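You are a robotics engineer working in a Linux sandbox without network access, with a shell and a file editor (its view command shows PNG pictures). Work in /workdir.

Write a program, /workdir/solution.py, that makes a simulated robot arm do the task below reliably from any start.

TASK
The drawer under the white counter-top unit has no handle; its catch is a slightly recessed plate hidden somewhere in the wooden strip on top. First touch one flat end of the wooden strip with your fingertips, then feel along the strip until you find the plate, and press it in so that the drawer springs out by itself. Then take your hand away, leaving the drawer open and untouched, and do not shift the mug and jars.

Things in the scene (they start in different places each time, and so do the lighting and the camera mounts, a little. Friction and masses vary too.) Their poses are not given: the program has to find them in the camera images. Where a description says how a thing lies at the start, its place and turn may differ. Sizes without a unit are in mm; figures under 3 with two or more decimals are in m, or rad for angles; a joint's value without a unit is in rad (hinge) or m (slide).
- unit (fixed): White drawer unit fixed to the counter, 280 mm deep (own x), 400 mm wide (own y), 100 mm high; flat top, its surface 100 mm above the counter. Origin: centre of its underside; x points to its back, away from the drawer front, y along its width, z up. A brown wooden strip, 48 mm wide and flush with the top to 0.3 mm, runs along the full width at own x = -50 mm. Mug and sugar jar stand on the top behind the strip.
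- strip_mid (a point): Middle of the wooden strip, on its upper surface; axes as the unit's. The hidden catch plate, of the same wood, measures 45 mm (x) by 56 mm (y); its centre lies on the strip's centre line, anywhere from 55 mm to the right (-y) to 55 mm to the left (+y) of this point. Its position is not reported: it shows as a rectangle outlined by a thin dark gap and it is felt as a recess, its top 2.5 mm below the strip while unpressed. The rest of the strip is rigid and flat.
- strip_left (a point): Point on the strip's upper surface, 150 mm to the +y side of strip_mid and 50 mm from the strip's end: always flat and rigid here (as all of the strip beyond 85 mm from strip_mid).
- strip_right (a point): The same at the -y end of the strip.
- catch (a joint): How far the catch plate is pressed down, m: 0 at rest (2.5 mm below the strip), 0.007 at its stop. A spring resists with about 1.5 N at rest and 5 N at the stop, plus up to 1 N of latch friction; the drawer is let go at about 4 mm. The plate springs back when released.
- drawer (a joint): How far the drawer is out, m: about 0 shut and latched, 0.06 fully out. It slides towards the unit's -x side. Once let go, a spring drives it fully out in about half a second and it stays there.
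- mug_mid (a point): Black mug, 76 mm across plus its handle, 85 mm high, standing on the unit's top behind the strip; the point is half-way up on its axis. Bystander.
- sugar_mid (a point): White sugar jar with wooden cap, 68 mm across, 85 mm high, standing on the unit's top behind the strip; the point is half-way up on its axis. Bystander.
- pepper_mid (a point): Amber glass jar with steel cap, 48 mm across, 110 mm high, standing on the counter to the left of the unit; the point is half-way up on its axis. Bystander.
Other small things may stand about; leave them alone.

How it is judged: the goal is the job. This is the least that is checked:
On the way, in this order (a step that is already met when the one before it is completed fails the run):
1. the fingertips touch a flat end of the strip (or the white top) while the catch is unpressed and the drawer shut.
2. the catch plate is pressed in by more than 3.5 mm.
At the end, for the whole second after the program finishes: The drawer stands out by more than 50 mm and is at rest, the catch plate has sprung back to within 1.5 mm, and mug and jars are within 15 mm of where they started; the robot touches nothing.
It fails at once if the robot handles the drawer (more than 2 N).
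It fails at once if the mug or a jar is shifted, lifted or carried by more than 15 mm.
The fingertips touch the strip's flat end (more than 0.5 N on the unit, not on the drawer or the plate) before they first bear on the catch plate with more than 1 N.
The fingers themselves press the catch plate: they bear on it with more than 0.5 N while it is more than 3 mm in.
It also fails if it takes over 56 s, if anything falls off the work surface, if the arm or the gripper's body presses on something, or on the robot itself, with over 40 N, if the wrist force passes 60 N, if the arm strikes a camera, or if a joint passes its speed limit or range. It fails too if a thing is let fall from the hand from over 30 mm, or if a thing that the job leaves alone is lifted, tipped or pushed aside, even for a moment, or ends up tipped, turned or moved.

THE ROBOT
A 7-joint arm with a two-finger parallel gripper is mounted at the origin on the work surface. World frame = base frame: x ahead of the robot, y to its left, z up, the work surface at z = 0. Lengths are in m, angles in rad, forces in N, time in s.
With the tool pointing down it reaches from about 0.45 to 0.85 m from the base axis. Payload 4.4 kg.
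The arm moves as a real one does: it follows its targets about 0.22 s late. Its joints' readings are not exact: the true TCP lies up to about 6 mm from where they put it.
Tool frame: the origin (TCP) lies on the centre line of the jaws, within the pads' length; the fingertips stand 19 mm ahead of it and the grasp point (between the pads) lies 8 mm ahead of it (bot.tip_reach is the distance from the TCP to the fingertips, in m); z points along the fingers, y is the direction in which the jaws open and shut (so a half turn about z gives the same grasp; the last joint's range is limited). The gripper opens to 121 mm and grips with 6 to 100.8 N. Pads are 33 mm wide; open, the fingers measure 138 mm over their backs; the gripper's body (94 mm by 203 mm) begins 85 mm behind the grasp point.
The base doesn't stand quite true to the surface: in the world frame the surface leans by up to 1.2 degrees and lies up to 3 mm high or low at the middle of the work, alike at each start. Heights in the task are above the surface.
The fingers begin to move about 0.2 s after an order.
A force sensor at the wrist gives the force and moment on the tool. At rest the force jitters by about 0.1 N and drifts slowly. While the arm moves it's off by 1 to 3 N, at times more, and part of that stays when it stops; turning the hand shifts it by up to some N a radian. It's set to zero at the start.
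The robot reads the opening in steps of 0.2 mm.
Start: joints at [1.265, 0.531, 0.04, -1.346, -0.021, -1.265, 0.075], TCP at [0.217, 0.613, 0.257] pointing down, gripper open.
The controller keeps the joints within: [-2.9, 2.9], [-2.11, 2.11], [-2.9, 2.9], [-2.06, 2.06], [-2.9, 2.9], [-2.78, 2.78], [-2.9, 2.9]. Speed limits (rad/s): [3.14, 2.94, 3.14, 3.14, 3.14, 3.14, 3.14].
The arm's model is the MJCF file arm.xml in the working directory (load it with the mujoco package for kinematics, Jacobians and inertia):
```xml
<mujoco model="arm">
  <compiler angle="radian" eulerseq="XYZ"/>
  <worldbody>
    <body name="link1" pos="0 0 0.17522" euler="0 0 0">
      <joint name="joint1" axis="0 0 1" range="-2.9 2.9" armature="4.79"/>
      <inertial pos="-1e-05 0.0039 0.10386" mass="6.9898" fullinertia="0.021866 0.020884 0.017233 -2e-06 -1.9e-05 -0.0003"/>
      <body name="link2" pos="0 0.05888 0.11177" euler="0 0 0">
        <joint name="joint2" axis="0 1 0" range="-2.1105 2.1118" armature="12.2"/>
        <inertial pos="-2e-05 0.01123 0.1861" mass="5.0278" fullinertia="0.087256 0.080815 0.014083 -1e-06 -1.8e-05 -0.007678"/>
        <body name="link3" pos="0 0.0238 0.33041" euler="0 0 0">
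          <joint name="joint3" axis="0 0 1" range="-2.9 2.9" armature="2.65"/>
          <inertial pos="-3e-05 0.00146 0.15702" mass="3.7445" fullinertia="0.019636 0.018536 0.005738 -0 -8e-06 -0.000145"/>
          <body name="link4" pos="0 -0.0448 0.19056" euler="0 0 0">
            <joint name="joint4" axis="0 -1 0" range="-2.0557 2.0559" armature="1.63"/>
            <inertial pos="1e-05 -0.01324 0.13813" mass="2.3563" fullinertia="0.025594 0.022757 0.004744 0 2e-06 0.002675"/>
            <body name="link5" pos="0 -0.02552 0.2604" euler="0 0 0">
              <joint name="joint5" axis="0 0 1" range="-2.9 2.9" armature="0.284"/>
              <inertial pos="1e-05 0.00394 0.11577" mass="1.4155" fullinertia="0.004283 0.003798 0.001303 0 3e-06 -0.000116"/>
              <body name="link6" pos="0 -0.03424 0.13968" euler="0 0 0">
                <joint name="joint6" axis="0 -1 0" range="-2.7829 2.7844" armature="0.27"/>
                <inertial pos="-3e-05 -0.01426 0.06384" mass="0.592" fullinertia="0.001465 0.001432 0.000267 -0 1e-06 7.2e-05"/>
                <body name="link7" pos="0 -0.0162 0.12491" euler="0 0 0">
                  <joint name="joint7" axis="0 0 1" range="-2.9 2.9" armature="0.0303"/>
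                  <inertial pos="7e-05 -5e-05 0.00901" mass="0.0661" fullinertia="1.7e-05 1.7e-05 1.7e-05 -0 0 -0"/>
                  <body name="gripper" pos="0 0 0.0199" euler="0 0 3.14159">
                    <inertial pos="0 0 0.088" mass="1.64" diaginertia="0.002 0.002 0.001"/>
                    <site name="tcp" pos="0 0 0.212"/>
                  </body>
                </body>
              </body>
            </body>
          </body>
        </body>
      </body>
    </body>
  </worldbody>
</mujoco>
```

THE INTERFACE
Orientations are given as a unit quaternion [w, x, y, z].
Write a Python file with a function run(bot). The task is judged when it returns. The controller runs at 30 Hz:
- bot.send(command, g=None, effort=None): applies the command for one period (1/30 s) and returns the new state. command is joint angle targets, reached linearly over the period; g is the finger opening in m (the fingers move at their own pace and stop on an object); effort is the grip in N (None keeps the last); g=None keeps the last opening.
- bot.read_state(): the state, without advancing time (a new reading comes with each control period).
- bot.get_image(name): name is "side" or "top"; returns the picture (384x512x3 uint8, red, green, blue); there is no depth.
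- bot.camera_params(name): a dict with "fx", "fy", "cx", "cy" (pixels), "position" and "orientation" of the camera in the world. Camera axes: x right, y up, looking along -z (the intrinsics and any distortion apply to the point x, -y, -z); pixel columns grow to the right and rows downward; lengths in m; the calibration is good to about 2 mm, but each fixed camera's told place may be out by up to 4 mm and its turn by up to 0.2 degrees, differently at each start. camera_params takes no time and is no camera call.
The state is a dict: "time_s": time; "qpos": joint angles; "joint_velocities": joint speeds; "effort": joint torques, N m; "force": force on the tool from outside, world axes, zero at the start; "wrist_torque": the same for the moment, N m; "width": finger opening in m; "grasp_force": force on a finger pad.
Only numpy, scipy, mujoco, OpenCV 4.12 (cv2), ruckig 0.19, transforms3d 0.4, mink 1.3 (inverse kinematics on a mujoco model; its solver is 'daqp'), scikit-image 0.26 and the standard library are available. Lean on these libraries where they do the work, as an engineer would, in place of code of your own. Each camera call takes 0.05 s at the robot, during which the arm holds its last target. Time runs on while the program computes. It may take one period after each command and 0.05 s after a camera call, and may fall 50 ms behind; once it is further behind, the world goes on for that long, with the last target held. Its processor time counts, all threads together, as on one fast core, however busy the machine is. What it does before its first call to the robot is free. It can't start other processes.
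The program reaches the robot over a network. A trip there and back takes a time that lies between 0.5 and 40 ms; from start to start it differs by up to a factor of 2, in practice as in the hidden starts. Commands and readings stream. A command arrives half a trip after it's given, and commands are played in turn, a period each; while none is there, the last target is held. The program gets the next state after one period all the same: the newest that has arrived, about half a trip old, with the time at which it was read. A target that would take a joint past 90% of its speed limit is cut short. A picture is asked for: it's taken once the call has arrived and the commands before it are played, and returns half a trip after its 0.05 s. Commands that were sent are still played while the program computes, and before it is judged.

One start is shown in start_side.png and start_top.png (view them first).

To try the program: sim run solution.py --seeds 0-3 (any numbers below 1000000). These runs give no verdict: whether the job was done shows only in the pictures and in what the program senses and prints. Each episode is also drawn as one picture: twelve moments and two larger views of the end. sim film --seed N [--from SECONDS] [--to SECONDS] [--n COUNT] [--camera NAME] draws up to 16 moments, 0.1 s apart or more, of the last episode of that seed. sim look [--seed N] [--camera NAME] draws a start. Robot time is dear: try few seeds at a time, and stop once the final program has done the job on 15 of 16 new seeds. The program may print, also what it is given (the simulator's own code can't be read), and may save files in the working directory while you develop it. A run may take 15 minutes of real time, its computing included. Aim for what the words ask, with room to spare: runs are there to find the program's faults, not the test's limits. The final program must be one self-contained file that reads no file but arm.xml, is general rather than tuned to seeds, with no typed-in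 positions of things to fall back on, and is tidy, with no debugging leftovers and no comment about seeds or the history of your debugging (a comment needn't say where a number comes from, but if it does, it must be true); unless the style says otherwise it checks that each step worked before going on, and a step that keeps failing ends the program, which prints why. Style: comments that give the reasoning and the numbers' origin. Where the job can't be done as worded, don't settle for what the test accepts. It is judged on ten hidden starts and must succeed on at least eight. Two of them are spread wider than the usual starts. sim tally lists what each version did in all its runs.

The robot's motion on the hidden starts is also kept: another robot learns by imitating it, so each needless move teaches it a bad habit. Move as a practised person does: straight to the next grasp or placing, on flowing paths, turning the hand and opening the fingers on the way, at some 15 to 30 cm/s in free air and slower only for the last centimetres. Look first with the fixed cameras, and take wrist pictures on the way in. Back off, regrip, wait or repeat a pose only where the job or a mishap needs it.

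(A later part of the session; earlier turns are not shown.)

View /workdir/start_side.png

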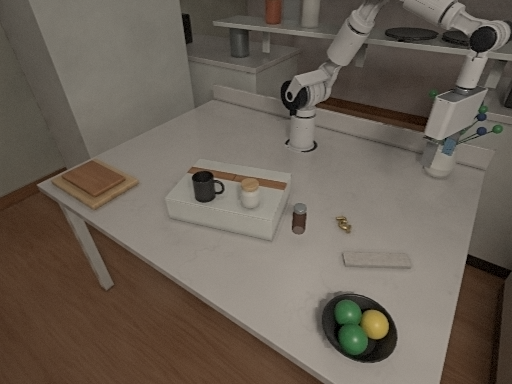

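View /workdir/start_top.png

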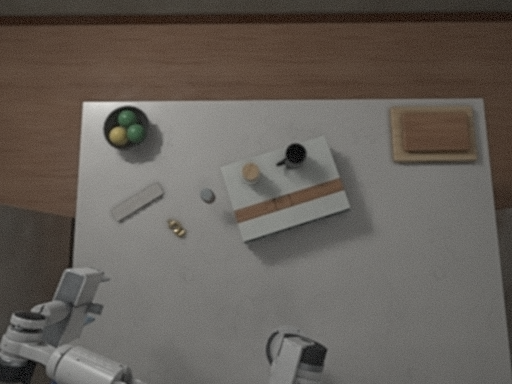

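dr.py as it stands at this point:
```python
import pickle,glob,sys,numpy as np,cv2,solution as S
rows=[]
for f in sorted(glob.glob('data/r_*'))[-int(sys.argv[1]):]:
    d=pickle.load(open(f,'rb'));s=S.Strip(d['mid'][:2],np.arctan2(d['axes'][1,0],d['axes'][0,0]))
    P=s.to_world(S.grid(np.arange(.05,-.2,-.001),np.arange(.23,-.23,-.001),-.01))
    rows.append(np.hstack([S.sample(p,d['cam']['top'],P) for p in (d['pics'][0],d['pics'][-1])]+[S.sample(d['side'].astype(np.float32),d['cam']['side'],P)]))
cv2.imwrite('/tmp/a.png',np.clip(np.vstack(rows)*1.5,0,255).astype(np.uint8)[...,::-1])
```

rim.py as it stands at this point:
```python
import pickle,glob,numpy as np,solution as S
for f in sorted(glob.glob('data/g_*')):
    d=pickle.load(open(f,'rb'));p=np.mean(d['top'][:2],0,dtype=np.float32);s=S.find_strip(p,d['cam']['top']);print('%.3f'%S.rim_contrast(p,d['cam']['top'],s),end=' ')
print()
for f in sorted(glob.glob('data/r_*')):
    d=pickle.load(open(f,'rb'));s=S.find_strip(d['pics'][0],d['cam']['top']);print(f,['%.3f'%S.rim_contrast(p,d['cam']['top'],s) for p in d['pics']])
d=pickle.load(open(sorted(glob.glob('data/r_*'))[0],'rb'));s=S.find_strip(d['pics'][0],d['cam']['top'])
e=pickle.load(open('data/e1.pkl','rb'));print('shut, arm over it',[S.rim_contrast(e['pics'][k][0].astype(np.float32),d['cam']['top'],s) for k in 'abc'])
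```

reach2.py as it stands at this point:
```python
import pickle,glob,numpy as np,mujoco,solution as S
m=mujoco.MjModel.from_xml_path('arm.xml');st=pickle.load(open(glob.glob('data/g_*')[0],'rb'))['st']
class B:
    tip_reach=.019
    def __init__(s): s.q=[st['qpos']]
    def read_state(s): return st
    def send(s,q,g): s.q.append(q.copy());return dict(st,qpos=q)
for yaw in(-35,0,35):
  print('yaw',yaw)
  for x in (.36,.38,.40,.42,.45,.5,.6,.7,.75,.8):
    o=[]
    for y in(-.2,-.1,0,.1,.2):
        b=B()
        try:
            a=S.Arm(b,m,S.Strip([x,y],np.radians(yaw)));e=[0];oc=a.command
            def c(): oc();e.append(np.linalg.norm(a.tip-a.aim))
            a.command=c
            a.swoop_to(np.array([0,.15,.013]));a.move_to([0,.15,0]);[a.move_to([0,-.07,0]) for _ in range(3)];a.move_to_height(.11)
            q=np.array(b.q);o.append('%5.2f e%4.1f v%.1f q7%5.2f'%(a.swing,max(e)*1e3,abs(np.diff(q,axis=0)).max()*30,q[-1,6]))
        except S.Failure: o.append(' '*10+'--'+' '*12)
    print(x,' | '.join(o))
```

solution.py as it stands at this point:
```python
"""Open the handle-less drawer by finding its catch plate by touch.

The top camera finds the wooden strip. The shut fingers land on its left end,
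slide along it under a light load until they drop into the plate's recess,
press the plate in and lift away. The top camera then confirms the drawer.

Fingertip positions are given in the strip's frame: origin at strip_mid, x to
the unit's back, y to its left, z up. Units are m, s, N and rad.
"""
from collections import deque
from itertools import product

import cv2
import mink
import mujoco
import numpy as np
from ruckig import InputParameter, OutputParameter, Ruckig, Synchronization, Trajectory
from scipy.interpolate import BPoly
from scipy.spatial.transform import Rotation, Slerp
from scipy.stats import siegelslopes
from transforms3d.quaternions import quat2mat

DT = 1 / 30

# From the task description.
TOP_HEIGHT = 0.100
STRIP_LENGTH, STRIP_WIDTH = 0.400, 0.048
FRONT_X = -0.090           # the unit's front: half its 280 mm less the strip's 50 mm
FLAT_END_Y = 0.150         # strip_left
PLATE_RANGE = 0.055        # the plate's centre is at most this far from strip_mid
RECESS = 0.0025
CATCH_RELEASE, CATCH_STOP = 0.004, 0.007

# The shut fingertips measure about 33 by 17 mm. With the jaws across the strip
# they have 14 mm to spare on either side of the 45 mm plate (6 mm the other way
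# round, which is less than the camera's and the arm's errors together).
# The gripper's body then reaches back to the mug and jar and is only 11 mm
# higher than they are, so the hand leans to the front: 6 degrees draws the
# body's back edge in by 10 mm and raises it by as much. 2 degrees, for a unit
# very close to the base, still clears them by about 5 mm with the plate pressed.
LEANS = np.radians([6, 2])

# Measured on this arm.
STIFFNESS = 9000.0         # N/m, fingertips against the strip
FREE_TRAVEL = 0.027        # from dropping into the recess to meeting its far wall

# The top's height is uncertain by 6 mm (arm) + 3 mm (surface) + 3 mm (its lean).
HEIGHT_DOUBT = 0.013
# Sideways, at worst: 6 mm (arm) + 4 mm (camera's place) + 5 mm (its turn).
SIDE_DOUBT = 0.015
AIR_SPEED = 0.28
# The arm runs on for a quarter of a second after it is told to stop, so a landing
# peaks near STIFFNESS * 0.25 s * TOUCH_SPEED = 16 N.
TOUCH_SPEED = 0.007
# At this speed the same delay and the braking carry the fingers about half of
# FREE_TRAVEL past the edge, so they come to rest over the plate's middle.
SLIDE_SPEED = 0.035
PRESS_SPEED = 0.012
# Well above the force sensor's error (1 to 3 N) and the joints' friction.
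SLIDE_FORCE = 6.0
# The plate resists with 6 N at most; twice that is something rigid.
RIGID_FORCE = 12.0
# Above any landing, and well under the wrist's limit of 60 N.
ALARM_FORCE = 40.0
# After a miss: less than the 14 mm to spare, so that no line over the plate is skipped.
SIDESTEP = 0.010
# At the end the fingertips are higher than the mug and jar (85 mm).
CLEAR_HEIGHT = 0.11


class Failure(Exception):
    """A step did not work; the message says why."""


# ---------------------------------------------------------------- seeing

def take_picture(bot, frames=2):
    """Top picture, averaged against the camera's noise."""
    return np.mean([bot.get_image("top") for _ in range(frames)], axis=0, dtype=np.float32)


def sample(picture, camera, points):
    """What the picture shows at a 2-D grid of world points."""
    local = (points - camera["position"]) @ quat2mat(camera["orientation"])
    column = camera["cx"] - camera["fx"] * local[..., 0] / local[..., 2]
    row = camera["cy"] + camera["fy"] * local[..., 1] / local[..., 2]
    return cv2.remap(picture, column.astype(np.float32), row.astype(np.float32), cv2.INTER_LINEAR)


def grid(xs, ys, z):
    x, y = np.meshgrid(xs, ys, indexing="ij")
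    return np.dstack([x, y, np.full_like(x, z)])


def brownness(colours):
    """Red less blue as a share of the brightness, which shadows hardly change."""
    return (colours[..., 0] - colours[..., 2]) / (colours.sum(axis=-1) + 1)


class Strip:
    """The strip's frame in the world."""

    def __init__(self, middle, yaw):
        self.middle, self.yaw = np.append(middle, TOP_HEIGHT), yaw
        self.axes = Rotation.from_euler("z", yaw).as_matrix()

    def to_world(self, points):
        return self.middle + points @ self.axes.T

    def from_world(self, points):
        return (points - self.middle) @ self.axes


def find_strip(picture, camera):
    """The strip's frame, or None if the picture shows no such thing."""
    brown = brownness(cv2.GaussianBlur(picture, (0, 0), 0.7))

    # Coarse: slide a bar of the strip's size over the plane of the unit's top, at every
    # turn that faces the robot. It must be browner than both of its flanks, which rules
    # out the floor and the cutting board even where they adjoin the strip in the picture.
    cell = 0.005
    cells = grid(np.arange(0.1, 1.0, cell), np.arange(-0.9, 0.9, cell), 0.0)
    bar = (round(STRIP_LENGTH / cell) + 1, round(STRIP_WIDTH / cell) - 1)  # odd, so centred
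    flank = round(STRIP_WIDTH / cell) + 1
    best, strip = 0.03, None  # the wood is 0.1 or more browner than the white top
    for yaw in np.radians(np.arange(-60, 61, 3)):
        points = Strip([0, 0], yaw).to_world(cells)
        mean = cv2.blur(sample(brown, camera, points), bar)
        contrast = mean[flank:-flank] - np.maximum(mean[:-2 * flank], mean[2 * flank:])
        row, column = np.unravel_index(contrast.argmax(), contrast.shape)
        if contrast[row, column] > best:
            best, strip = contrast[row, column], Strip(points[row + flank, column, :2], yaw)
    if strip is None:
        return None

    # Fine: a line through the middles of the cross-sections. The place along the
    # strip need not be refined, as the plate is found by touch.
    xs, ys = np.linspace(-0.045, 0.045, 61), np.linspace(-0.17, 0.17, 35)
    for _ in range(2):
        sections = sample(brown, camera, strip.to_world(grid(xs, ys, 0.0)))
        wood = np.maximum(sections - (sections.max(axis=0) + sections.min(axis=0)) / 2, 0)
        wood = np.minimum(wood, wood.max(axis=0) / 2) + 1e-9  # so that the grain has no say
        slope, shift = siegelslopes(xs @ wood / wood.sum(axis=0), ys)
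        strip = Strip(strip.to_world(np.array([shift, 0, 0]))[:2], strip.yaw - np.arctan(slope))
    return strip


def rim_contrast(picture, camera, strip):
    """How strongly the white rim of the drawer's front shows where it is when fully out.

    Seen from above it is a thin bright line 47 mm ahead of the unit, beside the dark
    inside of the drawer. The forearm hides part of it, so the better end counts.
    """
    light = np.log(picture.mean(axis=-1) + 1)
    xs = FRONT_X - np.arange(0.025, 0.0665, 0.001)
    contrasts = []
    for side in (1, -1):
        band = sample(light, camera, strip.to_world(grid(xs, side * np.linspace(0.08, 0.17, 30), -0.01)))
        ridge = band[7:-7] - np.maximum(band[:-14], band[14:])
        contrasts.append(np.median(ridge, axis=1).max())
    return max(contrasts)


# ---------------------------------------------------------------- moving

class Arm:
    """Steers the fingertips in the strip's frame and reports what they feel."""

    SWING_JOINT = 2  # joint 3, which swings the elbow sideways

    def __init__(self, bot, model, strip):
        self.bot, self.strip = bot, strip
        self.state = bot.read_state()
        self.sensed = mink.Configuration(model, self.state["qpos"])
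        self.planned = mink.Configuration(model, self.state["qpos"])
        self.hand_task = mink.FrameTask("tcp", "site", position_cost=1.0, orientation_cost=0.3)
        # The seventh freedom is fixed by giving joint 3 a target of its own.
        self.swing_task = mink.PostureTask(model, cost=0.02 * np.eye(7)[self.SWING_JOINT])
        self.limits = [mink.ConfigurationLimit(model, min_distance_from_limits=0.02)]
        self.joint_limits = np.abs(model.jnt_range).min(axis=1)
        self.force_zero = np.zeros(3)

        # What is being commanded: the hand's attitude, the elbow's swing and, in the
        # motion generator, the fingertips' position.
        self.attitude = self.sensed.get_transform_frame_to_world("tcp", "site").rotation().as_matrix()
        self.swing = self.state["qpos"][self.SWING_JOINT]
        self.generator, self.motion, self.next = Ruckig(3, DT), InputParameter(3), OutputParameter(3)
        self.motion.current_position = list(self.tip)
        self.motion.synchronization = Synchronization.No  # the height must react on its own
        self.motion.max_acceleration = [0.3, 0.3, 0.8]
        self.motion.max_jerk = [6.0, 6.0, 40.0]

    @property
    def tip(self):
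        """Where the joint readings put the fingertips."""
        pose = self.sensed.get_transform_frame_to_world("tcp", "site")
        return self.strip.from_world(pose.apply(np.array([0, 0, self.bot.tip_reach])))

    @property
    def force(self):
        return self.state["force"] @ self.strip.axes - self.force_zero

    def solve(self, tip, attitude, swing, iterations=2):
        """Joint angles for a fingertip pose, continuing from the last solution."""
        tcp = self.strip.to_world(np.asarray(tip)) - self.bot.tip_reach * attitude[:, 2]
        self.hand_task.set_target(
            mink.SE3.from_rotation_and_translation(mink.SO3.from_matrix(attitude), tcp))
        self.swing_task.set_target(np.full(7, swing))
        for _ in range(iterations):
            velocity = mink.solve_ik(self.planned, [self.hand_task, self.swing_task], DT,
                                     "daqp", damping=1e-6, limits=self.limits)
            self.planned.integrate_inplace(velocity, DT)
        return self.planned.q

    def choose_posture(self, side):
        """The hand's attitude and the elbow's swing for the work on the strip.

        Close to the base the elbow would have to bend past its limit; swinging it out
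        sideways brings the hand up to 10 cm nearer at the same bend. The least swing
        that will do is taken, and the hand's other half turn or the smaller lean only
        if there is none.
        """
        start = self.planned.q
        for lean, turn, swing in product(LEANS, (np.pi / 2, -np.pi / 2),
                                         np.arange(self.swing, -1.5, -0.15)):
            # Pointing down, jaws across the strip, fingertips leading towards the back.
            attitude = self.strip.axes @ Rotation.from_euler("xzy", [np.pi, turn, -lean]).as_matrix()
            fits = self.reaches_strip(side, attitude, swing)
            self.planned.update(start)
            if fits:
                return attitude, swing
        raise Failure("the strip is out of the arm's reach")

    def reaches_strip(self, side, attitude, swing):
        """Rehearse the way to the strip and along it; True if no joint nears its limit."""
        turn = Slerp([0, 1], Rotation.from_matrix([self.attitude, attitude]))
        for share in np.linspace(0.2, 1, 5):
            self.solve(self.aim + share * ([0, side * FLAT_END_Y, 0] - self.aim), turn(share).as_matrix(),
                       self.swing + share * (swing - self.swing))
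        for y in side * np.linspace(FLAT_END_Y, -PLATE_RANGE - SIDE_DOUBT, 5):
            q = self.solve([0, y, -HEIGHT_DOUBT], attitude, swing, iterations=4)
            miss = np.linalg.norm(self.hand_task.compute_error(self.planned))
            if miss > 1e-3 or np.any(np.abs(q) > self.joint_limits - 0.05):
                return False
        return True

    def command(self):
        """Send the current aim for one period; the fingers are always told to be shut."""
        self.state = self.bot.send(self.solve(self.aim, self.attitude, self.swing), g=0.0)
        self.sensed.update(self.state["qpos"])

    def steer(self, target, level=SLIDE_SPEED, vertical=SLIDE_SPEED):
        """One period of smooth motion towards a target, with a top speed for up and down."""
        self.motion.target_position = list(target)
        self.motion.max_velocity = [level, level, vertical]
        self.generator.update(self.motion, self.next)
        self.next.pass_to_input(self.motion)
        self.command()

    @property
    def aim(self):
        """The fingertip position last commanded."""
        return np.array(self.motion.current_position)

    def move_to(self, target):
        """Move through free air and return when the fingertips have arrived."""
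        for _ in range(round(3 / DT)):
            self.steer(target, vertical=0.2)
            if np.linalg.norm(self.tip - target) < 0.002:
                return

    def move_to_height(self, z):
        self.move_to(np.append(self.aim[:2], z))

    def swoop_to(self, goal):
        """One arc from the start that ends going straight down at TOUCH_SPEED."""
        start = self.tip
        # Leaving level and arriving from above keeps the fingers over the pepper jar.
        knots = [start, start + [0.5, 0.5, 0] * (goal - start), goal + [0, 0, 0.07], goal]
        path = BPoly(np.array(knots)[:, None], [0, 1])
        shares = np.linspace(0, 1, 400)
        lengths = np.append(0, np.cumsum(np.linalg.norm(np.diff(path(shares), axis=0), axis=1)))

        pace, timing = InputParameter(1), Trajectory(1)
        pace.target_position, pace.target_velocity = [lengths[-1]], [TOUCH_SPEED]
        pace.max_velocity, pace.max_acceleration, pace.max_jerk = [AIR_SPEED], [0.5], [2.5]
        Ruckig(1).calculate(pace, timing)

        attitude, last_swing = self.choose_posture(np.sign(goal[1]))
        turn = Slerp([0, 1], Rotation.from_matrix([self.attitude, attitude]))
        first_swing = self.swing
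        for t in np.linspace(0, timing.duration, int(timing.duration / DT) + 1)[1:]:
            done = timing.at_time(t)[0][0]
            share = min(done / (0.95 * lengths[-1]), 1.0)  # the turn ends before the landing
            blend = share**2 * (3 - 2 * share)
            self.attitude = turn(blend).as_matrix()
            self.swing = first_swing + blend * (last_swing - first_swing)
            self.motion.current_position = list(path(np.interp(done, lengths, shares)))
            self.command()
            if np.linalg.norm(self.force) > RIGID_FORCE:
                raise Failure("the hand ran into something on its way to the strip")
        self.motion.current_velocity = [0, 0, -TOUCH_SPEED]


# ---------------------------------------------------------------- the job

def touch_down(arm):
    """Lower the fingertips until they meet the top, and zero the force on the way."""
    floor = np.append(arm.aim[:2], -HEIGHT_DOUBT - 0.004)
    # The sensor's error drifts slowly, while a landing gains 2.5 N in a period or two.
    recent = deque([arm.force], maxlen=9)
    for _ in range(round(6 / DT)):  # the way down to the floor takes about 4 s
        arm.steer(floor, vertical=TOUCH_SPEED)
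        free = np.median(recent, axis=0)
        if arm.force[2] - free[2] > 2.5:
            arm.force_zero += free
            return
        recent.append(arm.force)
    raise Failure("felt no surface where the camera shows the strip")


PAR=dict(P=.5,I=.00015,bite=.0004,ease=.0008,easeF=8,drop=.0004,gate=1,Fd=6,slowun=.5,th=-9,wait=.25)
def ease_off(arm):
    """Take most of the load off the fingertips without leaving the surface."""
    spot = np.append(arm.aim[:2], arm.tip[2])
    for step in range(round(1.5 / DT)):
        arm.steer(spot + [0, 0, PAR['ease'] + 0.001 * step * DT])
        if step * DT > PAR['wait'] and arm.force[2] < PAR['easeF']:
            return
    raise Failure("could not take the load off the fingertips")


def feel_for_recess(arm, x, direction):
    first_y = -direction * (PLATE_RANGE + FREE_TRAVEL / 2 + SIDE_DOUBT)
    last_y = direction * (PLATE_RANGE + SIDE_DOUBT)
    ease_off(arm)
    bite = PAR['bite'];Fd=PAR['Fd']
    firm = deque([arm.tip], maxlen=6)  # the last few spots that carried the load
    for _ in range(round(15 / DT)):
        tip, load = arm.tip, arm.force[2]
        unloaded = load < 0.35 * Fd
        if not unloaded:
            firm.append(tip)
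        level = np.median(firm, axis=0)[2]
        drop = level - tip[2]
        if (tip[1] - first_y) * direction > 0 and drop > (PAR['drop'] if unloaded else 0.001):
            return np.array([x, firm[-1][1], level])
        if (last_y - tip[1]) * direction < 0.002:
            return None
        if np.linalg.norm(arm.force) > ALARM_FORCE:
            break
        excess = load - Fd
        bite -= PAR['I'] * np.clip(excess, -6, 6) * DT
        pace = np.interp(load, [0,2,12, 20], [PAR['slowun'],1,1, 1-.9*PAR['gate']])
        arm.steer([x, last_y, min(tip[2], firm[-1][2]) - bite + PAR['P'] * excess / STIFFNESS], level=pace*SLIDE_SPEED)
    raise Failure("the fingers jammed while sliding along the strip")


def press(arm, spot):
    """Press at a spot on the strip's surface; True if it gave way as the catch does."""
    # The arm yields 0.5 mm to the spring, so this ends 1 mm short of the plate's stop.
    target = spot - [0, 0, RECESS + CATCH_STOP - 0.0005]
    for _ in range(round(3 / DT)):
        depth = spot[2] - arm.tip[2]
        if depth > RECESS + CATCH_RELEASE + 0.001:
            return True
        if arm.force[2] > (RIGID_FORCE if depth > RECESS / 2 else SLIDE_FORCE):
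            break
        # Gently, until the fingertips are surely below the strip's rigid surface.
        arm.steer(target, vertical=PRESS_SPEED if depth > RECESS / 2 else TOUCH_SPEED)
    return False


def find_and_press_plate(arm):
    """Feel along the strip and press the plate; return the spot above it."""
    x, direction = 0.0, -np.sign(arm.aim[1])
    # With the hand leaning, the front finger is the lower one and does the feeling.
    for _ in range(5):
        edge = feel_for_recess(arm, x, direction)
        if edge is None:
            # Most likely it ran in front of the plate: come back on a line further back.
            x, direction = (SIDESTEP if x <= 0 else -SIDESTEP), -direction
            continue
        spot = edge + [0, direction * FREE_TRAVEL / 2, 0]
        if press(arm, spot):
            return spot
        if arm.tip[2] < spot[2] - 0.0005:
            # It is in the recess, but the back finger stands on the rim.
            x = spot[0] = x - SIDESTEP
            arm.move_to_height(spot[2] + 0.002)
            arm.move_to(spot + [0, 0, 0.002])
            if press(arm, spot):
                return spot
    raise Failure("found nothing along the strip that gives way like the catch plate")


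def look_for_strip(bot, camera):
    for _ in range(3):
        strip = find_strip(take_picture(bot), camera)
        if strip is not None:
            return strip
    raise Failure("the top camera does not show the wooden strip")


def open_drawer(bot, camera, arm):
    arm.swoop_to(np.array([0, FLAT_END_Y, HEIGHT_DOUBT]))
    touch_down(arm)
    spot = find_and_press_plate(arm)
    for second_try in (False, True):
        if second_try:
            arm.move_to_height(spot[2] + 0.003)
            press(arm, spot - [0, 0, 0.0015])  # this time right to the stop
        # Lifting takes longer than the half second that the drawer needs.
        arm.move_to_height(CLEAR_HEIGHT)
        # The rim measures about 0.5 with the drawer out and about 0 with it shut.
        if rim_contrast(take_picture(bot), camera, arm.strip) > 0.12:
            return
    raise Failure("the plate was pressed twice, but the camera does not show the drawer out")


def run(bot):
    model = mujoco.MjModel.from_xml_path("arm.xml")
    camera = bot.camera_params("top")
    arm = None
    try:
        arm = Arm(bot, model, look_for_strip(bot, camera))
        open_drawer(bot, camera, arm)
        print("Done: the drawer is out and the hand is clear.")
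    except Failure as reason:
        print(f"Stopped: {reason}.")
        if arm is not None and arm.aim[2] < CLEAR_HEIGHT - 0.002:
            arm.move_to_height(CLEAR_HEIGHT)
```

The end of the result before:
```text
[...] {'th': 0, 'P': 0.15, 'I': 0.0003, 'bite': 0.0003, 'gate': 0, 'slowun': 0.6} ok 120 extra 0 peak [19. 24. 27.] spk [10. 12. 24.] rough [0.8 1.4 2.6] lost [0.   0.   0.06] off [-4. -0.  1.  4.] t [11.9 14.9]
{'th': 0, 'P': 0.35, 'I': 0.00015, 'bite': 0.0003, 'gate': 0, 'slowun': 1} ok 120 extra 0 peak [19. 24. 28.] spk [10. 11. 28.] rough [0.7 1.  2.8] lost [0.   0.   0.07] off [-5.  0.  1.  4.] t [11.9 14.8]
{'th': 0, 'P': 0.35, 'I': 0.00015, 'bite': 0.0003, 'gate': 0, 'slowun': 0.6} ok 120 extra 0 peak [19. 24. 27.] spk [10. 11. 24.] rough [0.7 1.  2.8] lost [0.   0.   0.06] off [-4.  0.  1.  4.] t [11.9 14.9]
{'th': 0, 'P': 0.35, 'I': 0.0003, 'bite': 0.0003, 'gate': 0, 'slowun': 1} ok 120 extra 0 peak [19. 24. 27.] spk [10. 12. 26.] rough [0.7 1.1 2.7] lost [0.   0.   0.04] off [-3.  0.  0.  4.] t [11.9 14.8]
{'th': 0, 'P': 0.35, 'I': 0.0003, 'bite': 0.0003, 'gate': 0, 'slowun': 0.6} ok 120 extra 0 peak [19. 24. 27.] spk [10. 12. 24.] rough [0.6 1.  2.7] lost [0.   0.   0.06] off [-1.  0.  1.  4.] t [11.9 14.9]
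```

```bash
cd /workdir; export OMP_NUM_THREADS=1; python - <<'E'
s=open('solution.py').read()
def rep(a,b):
    global s
    assert s.count(a)==1,a
    s=s.replace(a,b)
a=s.index('PAR=dict');b=s.index('def press')
s=s[:a]+'''def ease_off(arm):
    """Shed the load of a landing without leaving the surface.

    The fingertips grip the wood (friction about 1) and would stick under it.
    """
    # The joints' friction holds the load until the target is slightly above the surface.
    target = np.append(arm.aim[:2], arm.tip[2] + 0.0005)
    for step in range(round(2 / DT)):
        arm.steer(target + [0, 0, 0.001 * step * DT])
        if step * DT > ARM_DELAY and arm.force[2] < RIGID_FORCE:
            return
    raise Failure("could not take the load off the fingertips")


def feel_for_recess(arm, x, direction):
    """Slide along the line x and return the spot where the strip fell away.

    Returns None if the fingertips pass all of the plate's range without a drop.
    """
    # The fingertips drop in half of FREE_TRAVEL before the plate's centre.
    first_y = -direction * (PLATE_RANGE + FREE_TRAVEL / 2 + SIDE_DOUBT)
    last_y = direction * (PLATE_RANGE + SIDE_DOUBT)
    ease_off(arm)
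    # The target is held this far below the fingertips' own height. They thus follow
    # the top's slope at a steady load, and sink as soon as nothing carries them.
    bite = 0.0003
    firm = deque([arm.tip], maxlen=6)  # the last few spots that carried the load
    for _ in range(round(10 / DT)):  # the longest slide takes under 7 s
        tip, load = arm.tip, arm.force[2]
        unloaded = load < SLIDE_FORCE / 3
        if not unloaded:
            firm.append(tip)
        # The load alone can mislead: it also fades while a joint reverses against its
        # friction. So the fingertips must have sunk too, or else have sunk a long way.
        surface = np.median(firm, axis=0)[2]
        if (tip[1] - first_y) * direction > 0 and surface - tip[2] > (0.0004 if unloaded else 0.001):
            return np.array([x, firm[-1][1], surface])
        if (last_y - tip[1]) * direction < 0.002:
            return None
        if np.linalg.norm(arm.force) > ALARM_FORCE:
            break
        # A gentle PI control of the load; with the arm's delay, higher gains make it hop.
        excess = load - SLIDE_FORCE
        bite -= 0.0003 * min(excess, SLIDE_FORCE) * DT
        arm.steer([x, last_y, min(tip[2], firm[-1][2]) - bite + 0.3 * excess / STIFFNESS])
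    raise Failure("the fingers jammed while sliding along the strip")


'''+s[b:]
rep("def steer(self, target, level=SLIDE_SPEED, vertical=SLIDE_SPEED):","def steer(self, target, vertical=SLIDE_SPEED):")
rep("[level, level, vertical]","[SLIDE_SPEED, SLIDE_SPEED, vertical]")
rep('''# Measured on this arm.
''','''# Measured on this arm.
ARM_DELAY = 0.25           # from a command to the reading that shows it
''')
rep('''# The top's height is uncertain by 6 mm (arm) + 3 mm (surface) + 3 mm (its lean).
HEIGHT_DOUBT = 0.013''','''# The top's height is uncertain by 6 mm (arm) + 3 mm (surface) + 5 mm (its lean over 0.25 m).
HEIGHT_DOUBT = 0.014''')
rep('''# The arm runs on for a quarter of a second after it is told to stop, so a landing
# peaks near STIFFNESS * 0.25 s * TOUCH_SPEED = 16 N.''','''# The arm runs on after it is told to stop, so a landing adds about
# STIFFNESS * ARM_DELAY * TOUCH_SPEED = 16 N to the force at which it is noticed.''')
rep('''    def choose_posture(self, side):
        """The hand's attitude and the elbow's swing for the work on the strip.
''','''    def choose_posture(self, side):
        """The hand's attitude and the elbow's swing for a slide from one side, or None.
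''')
rep('''        raise Failure("the strip is out of the arm's reach")

    def reaches''','''        return None

    def reaches''')
rep("def swoop_to(self, goal):","def swoop_to(self, goal, attitude, last_swing):")
rep("        attitude, last_swing = self.choose_posture(np.sign(goal[1]))\n","")
rep('''def touch_down(arm):''','''def approach_flat_end(arm):
    """Bring the fingertips over the end of the strip from which they slide best.

    Pushed away from the base, the fingers' drag bends the arm into the strip and they
    wedge and hop; drawn towards it, the drag lightens them. So the slide starts at the
    end farther from the base. The arm is not symmetric: when the ends are about as
    far as each other, it slides more smoothly from the right.
    """
    x, y = arm.strip.middle[:2]
    better = 1 if arm.strip.yaw - np.arctan2(y, x) < -0.15 else -1
    for side in (better, -better):
        posture = arm.choose_posture(side)
        if posture is not None:
            arm.swoop_to(np.array([0, side * FLAT_END_Y, HEIGHT_DOUBT]), *posture)
            return
    raise Failure("the strip is out of the arm's reach")


def touch_down(arm):''')
rep("    arm.swoop_to(np.array([0, FLAT_END_Y, HEIGHT_DOUBT]))\n","    approach_flat_end(arm)\n")
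rep("land on its left end","land on one flat end")
rep("# strip_left","# strip_left and strip_right")
rep("takes about 4 s","takes under 5 s")
open('solution.py','w').write(s)
import re
s=open('twin.py').read()
s=re.sub(r"a\.swoop_to\(np\.array.*?HEIGHT_DOUBT\]\)\);","S.approach_flat_end(a);",s)
open('twin.py','w').write(s)
s=open('reach2.py').read()
rep("a.swoop_to(np.array([0,.15,.013]));a.move_to([0,.15,0]);[a.move_to([0,-.07,0]) for _ in range(3)]","S.approach_flat_end(a);sd=np.sign(a.aim[1]);a.move_to([0,.15*sd,0]);[a.move_to([0,-.07*sd,0]) for _ in range(3)]")
rep("'%5.2f e","'RL'[int(sd>0)]+'%5.2f e")
rep("(-35,0,35)","(-30,-15,0,15,30)");rep("(.36,.38,.40,.42,.45,.5,.6,.7,.75,.8)","(.40,.42,.45,.5,.6,.7,.75)")
open('reach2.py','w').write(s)
E
python reach2.py; python twin.py 300; python dr.py 6; python rim.py
```

View /tmp/a.png

```text
yaw -30
0.4 R-0.86 e780.8 v107.1 q7-2.88 | L-1.16 e 0.0 v1.2 q7-1.92 |           --             |           --             | L-1.16 e 0.0 v1.3 q7-1.10
0.42 R-0.56 e11.0 v3.1 q7-1.43 | L-1.31 e 0.0 v1.3 q7-2.07 | L-1.31 e 0.0 v1.2 q7-1.81 | L-1.31 e 0.0 v1.2 q7-1.54 | L-1.16 e 0.0 v1.2 q7-1.06
0.45 R-0.41 e 6.4 v2.0 q7-1.36 | L-0.86 e 0.0 v0.9 q7-1.65 | L-1.16 e 0.0 v1.0 q7-1.62 | L-1.16 e 0.0 v1.0 q7-1.35 | L-0.86 e 0.0 v0.9 q7-0.87
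0.5 R 0.04 e 6.1 v1.7 q7-1.17 | L-0.41 e 0.0 v0.6 q7-1.41 | L-0.56 e 0.0 v0.6 q7-1.22 | L-0.56 e 0.0 v0.6 q7-0.98 | L-0.26 e 0.0 v0.5 q7-0.64
0.6 L 0.04 e 0.0 v0.5 q7-1.38 | L 0.04 e 0.0 v0.5 q7-1.20 | L 0.04 e 0.0 v0.5 q7-1.00 | L 0.04 e 0.0 v0.5 q7-0.80 | L 0.04 e 0.0 v0.5 q7-0.62
0.7 L 0.04 e 0.0 v0.5 q7-1.33 | L 0.04 e 0.0 v0.5 q7-1.17 | L 0.04 e 0.0 v0.4 q7-1.01 | L 0.04 e 0.0 v0.4 q7-0.84 | L 0.04 e 0.0 v0.5 q7-0.69
0.75 L 0.04 e 0.0 v0.6 q7-1.31 | L 0.04 e 0.0 v0.5 q7-1.16 | L 0.04 e 0.0 v0.5 q7-1.01 | L 0.04 e 0.0 v0.6 q7-0.86 | L 0.04 e 0.0 v0.7 q7-0.72
yaw -15
0.4 R-0.86 e 6.3 v2.8 q7-1.87 | R-1.46 e23.3 v2.3 q7 0.95 | L-1.46 e 0.0 v1.6 q7-2.27 |           --             | L-1.01 e 0.0 v1.2 q7-1.28
0.42 R-0.86 e 4.7 v2.2 q7-1.89 | R-1.16 e 2.7 v2.2 q7-1.88 | L-1.01 e 0.0 v1.2 q7-1.81 | L-1.01 e 0.0 v1.2 q7-1.54 | L-1.01 e 0.0 v1.2 q7-1.25
0.45 R-0.56 e 4.9 v1.9 q7-1.72 | R-0.71 e 3.3 v1.6 q7-1.55 | L-0.86 e 0.0 v1.0 q7-1.69 | L-1.01 e 0.0 v1.1 q7-1.54 | L-0.71 e 0.0 v0.9 q7-1.10
0.5 R 0.04 e 4.2 v1.7 q7-1.46 | R-0.11 e 2.9 v1.5 q7-1.30 | L-0.41 e 0.0 v0.7 q7-1.48 | L-0.41 e 0.0 v0.7 q7-1.24 | L-0.26 e 0.0 v0.6 q7-0.96
0.6 R 0.04 e 0.2 v1.0 q7-1.43 | R 0.04 e 0.0 v0.7 q7-1.25 | L 0.04 e 0.0 v0.5 q7-1.31 | L 0.04 e 0.0 v0.5 q7-1.12 | L 0.04 e 0.0 v0.5 q7-0.93
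0.7 R 0.04 e 0.0 v0.6 q7-1.41 | R 0.04 e 0.0 v0.6 q7-1.26 | L 0.04 e 0.0 v0.5 q7-1.31 | L 0.04 e 0.0 v0.4 q7-1.14 | L 0.04 e 0.0 v0.4 q7-0.99
0.75 R 0.04 e 0.0 v0.6 q7-1.40 | R 0.04 e 0.0 v0.6 q7-1.26 | L 0.04 e 0.0 v0.4 q7-1.31 | L 0.04 e 0.0 v0.4 q7-1.16 | L 0.04 e 0.0 v0.5 q7-1.01
yaw 0
0.4 R-1.16 e 3.5 v1.9 q7 0.72 | R-1.16 e 0.7 v1.2 q7 1.01 | R-1.16 e 0.0 v1.7 q7-1.88 | L-1.16 e 0.0 v1.6 q7-1.96 | L-1.16 e 0.0 v1.8 q7-1.69
0.42 R-0.86 e 3.7 v1.7 q7 0.97 | R-1.16 e 1.5 v1.5 q7 1.00 | R-1.16 e 0.3 v0.9 q7 1.26 | L-1.16 e 0.0 v1.6 q7-1.97 | L-0.86 e 0.0 v1.4 q7-1.47
0.45 R-0.56 e 2.9 v1.7 q7-2.01 | R-0.71 e 1.3 v1.4 q7-1.82 | R-0.71 e 0.3 v1.3 q7-1.57 | L-0.71 e 0.0 v1.1 q7-1.66 | L-0.56 e 0.0 v1.1 q7-1.35
0.5 R-0.11 e 2.0 v1.5 q7-1.82 | R-0.26 e 0.7 v1.2 q7-1.65 | R-0.26 e 0.0 v0.9 q7-1.42 | L-0.26 e 0.0 v0.8 q7-1.50 | L-0.11 e 0.0 v0.8 q7-1.23
0.6 R 0.04 e 0.0 v0.8 q7-1.73 | R 0.04 e 0.0 v0.8 q7-1.54 | R 0.04 e 0.0 v0.8 q7-1.35 | L 0.04 e 0.0 v0.7 q7-1.42 | L 0.04 e 0.0 v0.7 q7-1.24
0.7 R 0.04 e 0.0 v0.7 q7-1.70 | R 0.04 e 0.0 v0.7 q7-1.54 | R 0.04 e 0.0 v0.7 q7-1.38 | R 0.04 e 0.0 v0.7 q7-1.23 | L 0.04 e 0.0 v0.6 q7-1.29
0.75 R 0.04 e 0.0 v0.7 q7-1.69 | R 0.04 e 0.0 v0.7 q7-1.54 | R 0.04 e 0.0 v0.7 q7-1.40 | R 0.04 e 0.0 v0.7 q7-1.26 | L 0.04 e 0.0 v0.6 q7-1.31
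yaw 15
0.4 R-1.46 e 0.2 v1.0 q7 0.10 |           --             | R-1.46 e 0.0 v0.9 q7 0.68 | R-1.46 e 0.0 v1.0 q7 0.92 | L-0.86 e 0.0 v1.7 q7-1.76
0.42 R-1.01 e 0.7 v1.0 q7 0.55 | R-1.01 e 0.0 v0.7 q7 0.87 | R-1.01 e 0.0 v0.7 q7 1.13 | R-1.01 e 0.0 v1.6 q7-1.78 | L-0.71 e 0.0 v1.6 q7-1.71
0.45 R-0.71 e 0.3 v0.9 q7 0.74 | R-0.86 e 0.0 v0.7 q7 0.94 | R-0.86 e 0.0 v1.4 q7-1.94 | R-0.71 e 0.0 v1.3 q7-1.63 | L-0.41 e 0.0 v1.3 q7-1.61
0.5 R-0.11 e 0.6 v1.2 q7-2.13 | R-0.41 e 0.0 v1.1 q7-2.01 | R-0.41 e 0.0 v1.1 q7-1.77 | R-0.11 e 0.0 v1.0 q7-1.44 | R 0.04 e 0.0 v0.9 q7-1.20
0.6 R 0.04 e 0.0 v0.9 q7-2.03 | R 0.04 e 0.0 v0.9 q7-1.84 | R 0.04 e 0.0 v0.9 q7-1.65 | R 0.04 e 0.0 v0.9 q7-1.46 | R 0.04 e 0.0 v0.9 q7-1.30
0.7 R 0.04 e 0.0 v0.8 q7-1.99 | R 0.04 e 0.0 v0.8 q7-1.84 | R 0.04 e 0.0 v0.8 q7-1.67 | R 0.04 e 0.0 v0.8 q7-1.52 | R 0.04 e 0.0 v0.8 q7-1.37
0.75 R 0.04 e 0.0 v0.8 q7-1.98 | R 0.04 e 0.0 v0.8 q7-1.83 | R 0.04 e 0.0 v0.8 q7-1.68 | R 0.04 e 0.0 v0.8 q7-1.54 | R 0.04 e 0.0 v0.8 q7-1.41
yaw 30
0.4 R-1.16 e 0.0 v0.7 q7 0.18 |           --             |           --             | R-1.16 e 0.0 v0.7 q7 0.98 | R-0.86 e 0.0 v1.6 q7-1.73
0.42 R-1.16 e 0.0 v0.7 q7 0.10 | R-1.31 e 0.0 v0.8 q7 0.29 | R-1.31 e 0.0 v0.7 q7 0.56 | R-1.31 e 0.0 v0.8 q7 0.78 | R-0.56 e 0.0 v1.4 q7-1.59
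0.45 R-0.71 e 0.0 v0.6 q7 0.43 | R-1.16 e 0.0 v0.7 q7 0.38 | R-1.16 e 0.0 v0.7 q7 0.65 | R-0.86 e 0.0 v1.5 q7-2.01 | R-0.41 e 0.0 v1.3 q7-1.59
0.5 R-0.26 e 0.0 v1.2 q7-2.51 | R-0.41 e 0.0 v1.2 q7-2.32 | R-0.56 e 0.0 v1.3 q7-2.15 | R-0.26 e 0.0 v1.2 q7-1.79 | R 0.04 e 0.0 v1.1 q7-1.49
0.6 R 0.04 e 0.0 v1.0 q7-2.34 | R 0.04 e 0.0 v1.0 q7-2.15 | R 0.04 e 0.0 v1.0 q7-1.96 | R 0.04 e 0.0 v1.0 q7-1.76 | R 0.04 e 0.0 v1.0 q7-1.59
0.7 R 0.04 e 0.0 v0.9 q7-2.30 | R 0.04 e 0.0 v0.9 q7-2.14 | R 0.04 e 0.0 v0.9 q7-1.97 | R 0.04 e 0.0 v0.9 q7-1.81 | R 0.04 e 0.0 v1.0 q7-1.66
0.75 R 0.04 e 0.0 v1.0 q7-2.28 | R 0.04 e 0.0 v0.9 q7-2.13 | R 0.04 e 0.0 v0.9 q7-1.98 | R 0.04 e 0.0 v0.9 q7-1.83 | R 0.04 e 0.0 v0.9 q7-1.69
113 yaw -0.28 mu 0.92 bias 1.8 {'spk': 12.500279884756486, 'rough': 1.026360039321547, 'lost': 0.0, 'ok': 1.0, 'peak': 32.2, 'catch': 5.9, 'presses': 1.0, 'off': -0.1, 't': 11.6, 'err': ''}
ok 300 / 300 extra presses 0 peak [19.6 23.1 32.2] off [-4.8  0.   1. ] catch [5.6 6.  7. ] t [12.1 15.2]
-0.021 0.000 0.008 -0.005 -0.002 -0.034 -0.002 0.001 0.005 -0.002 0.002 0.003 
data/r_1799224171426132421.pkl ['-0.005', '0.461']
data/r_1799224171758318501.pkl ['-0.021', '0.505']
data/r_1799224374885242524.pkl ['0.000']
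data/r_1799224376521524886.pkl ['-0.034']
data/r_1799224376748170603.pkl ['0.008', '0.216']
data/r_1799224377012660177.pkl ['0.001', '0.357']
data/r_1799224671433189078.pkl ['-0.034', '0.607']
data/r_1799224672174243924.pkl ['0.000', '0.267']
shut, arm over it [np.float32(0.004001379), np.float32(0.006995678), np.float32(-0.0040462017)]
```

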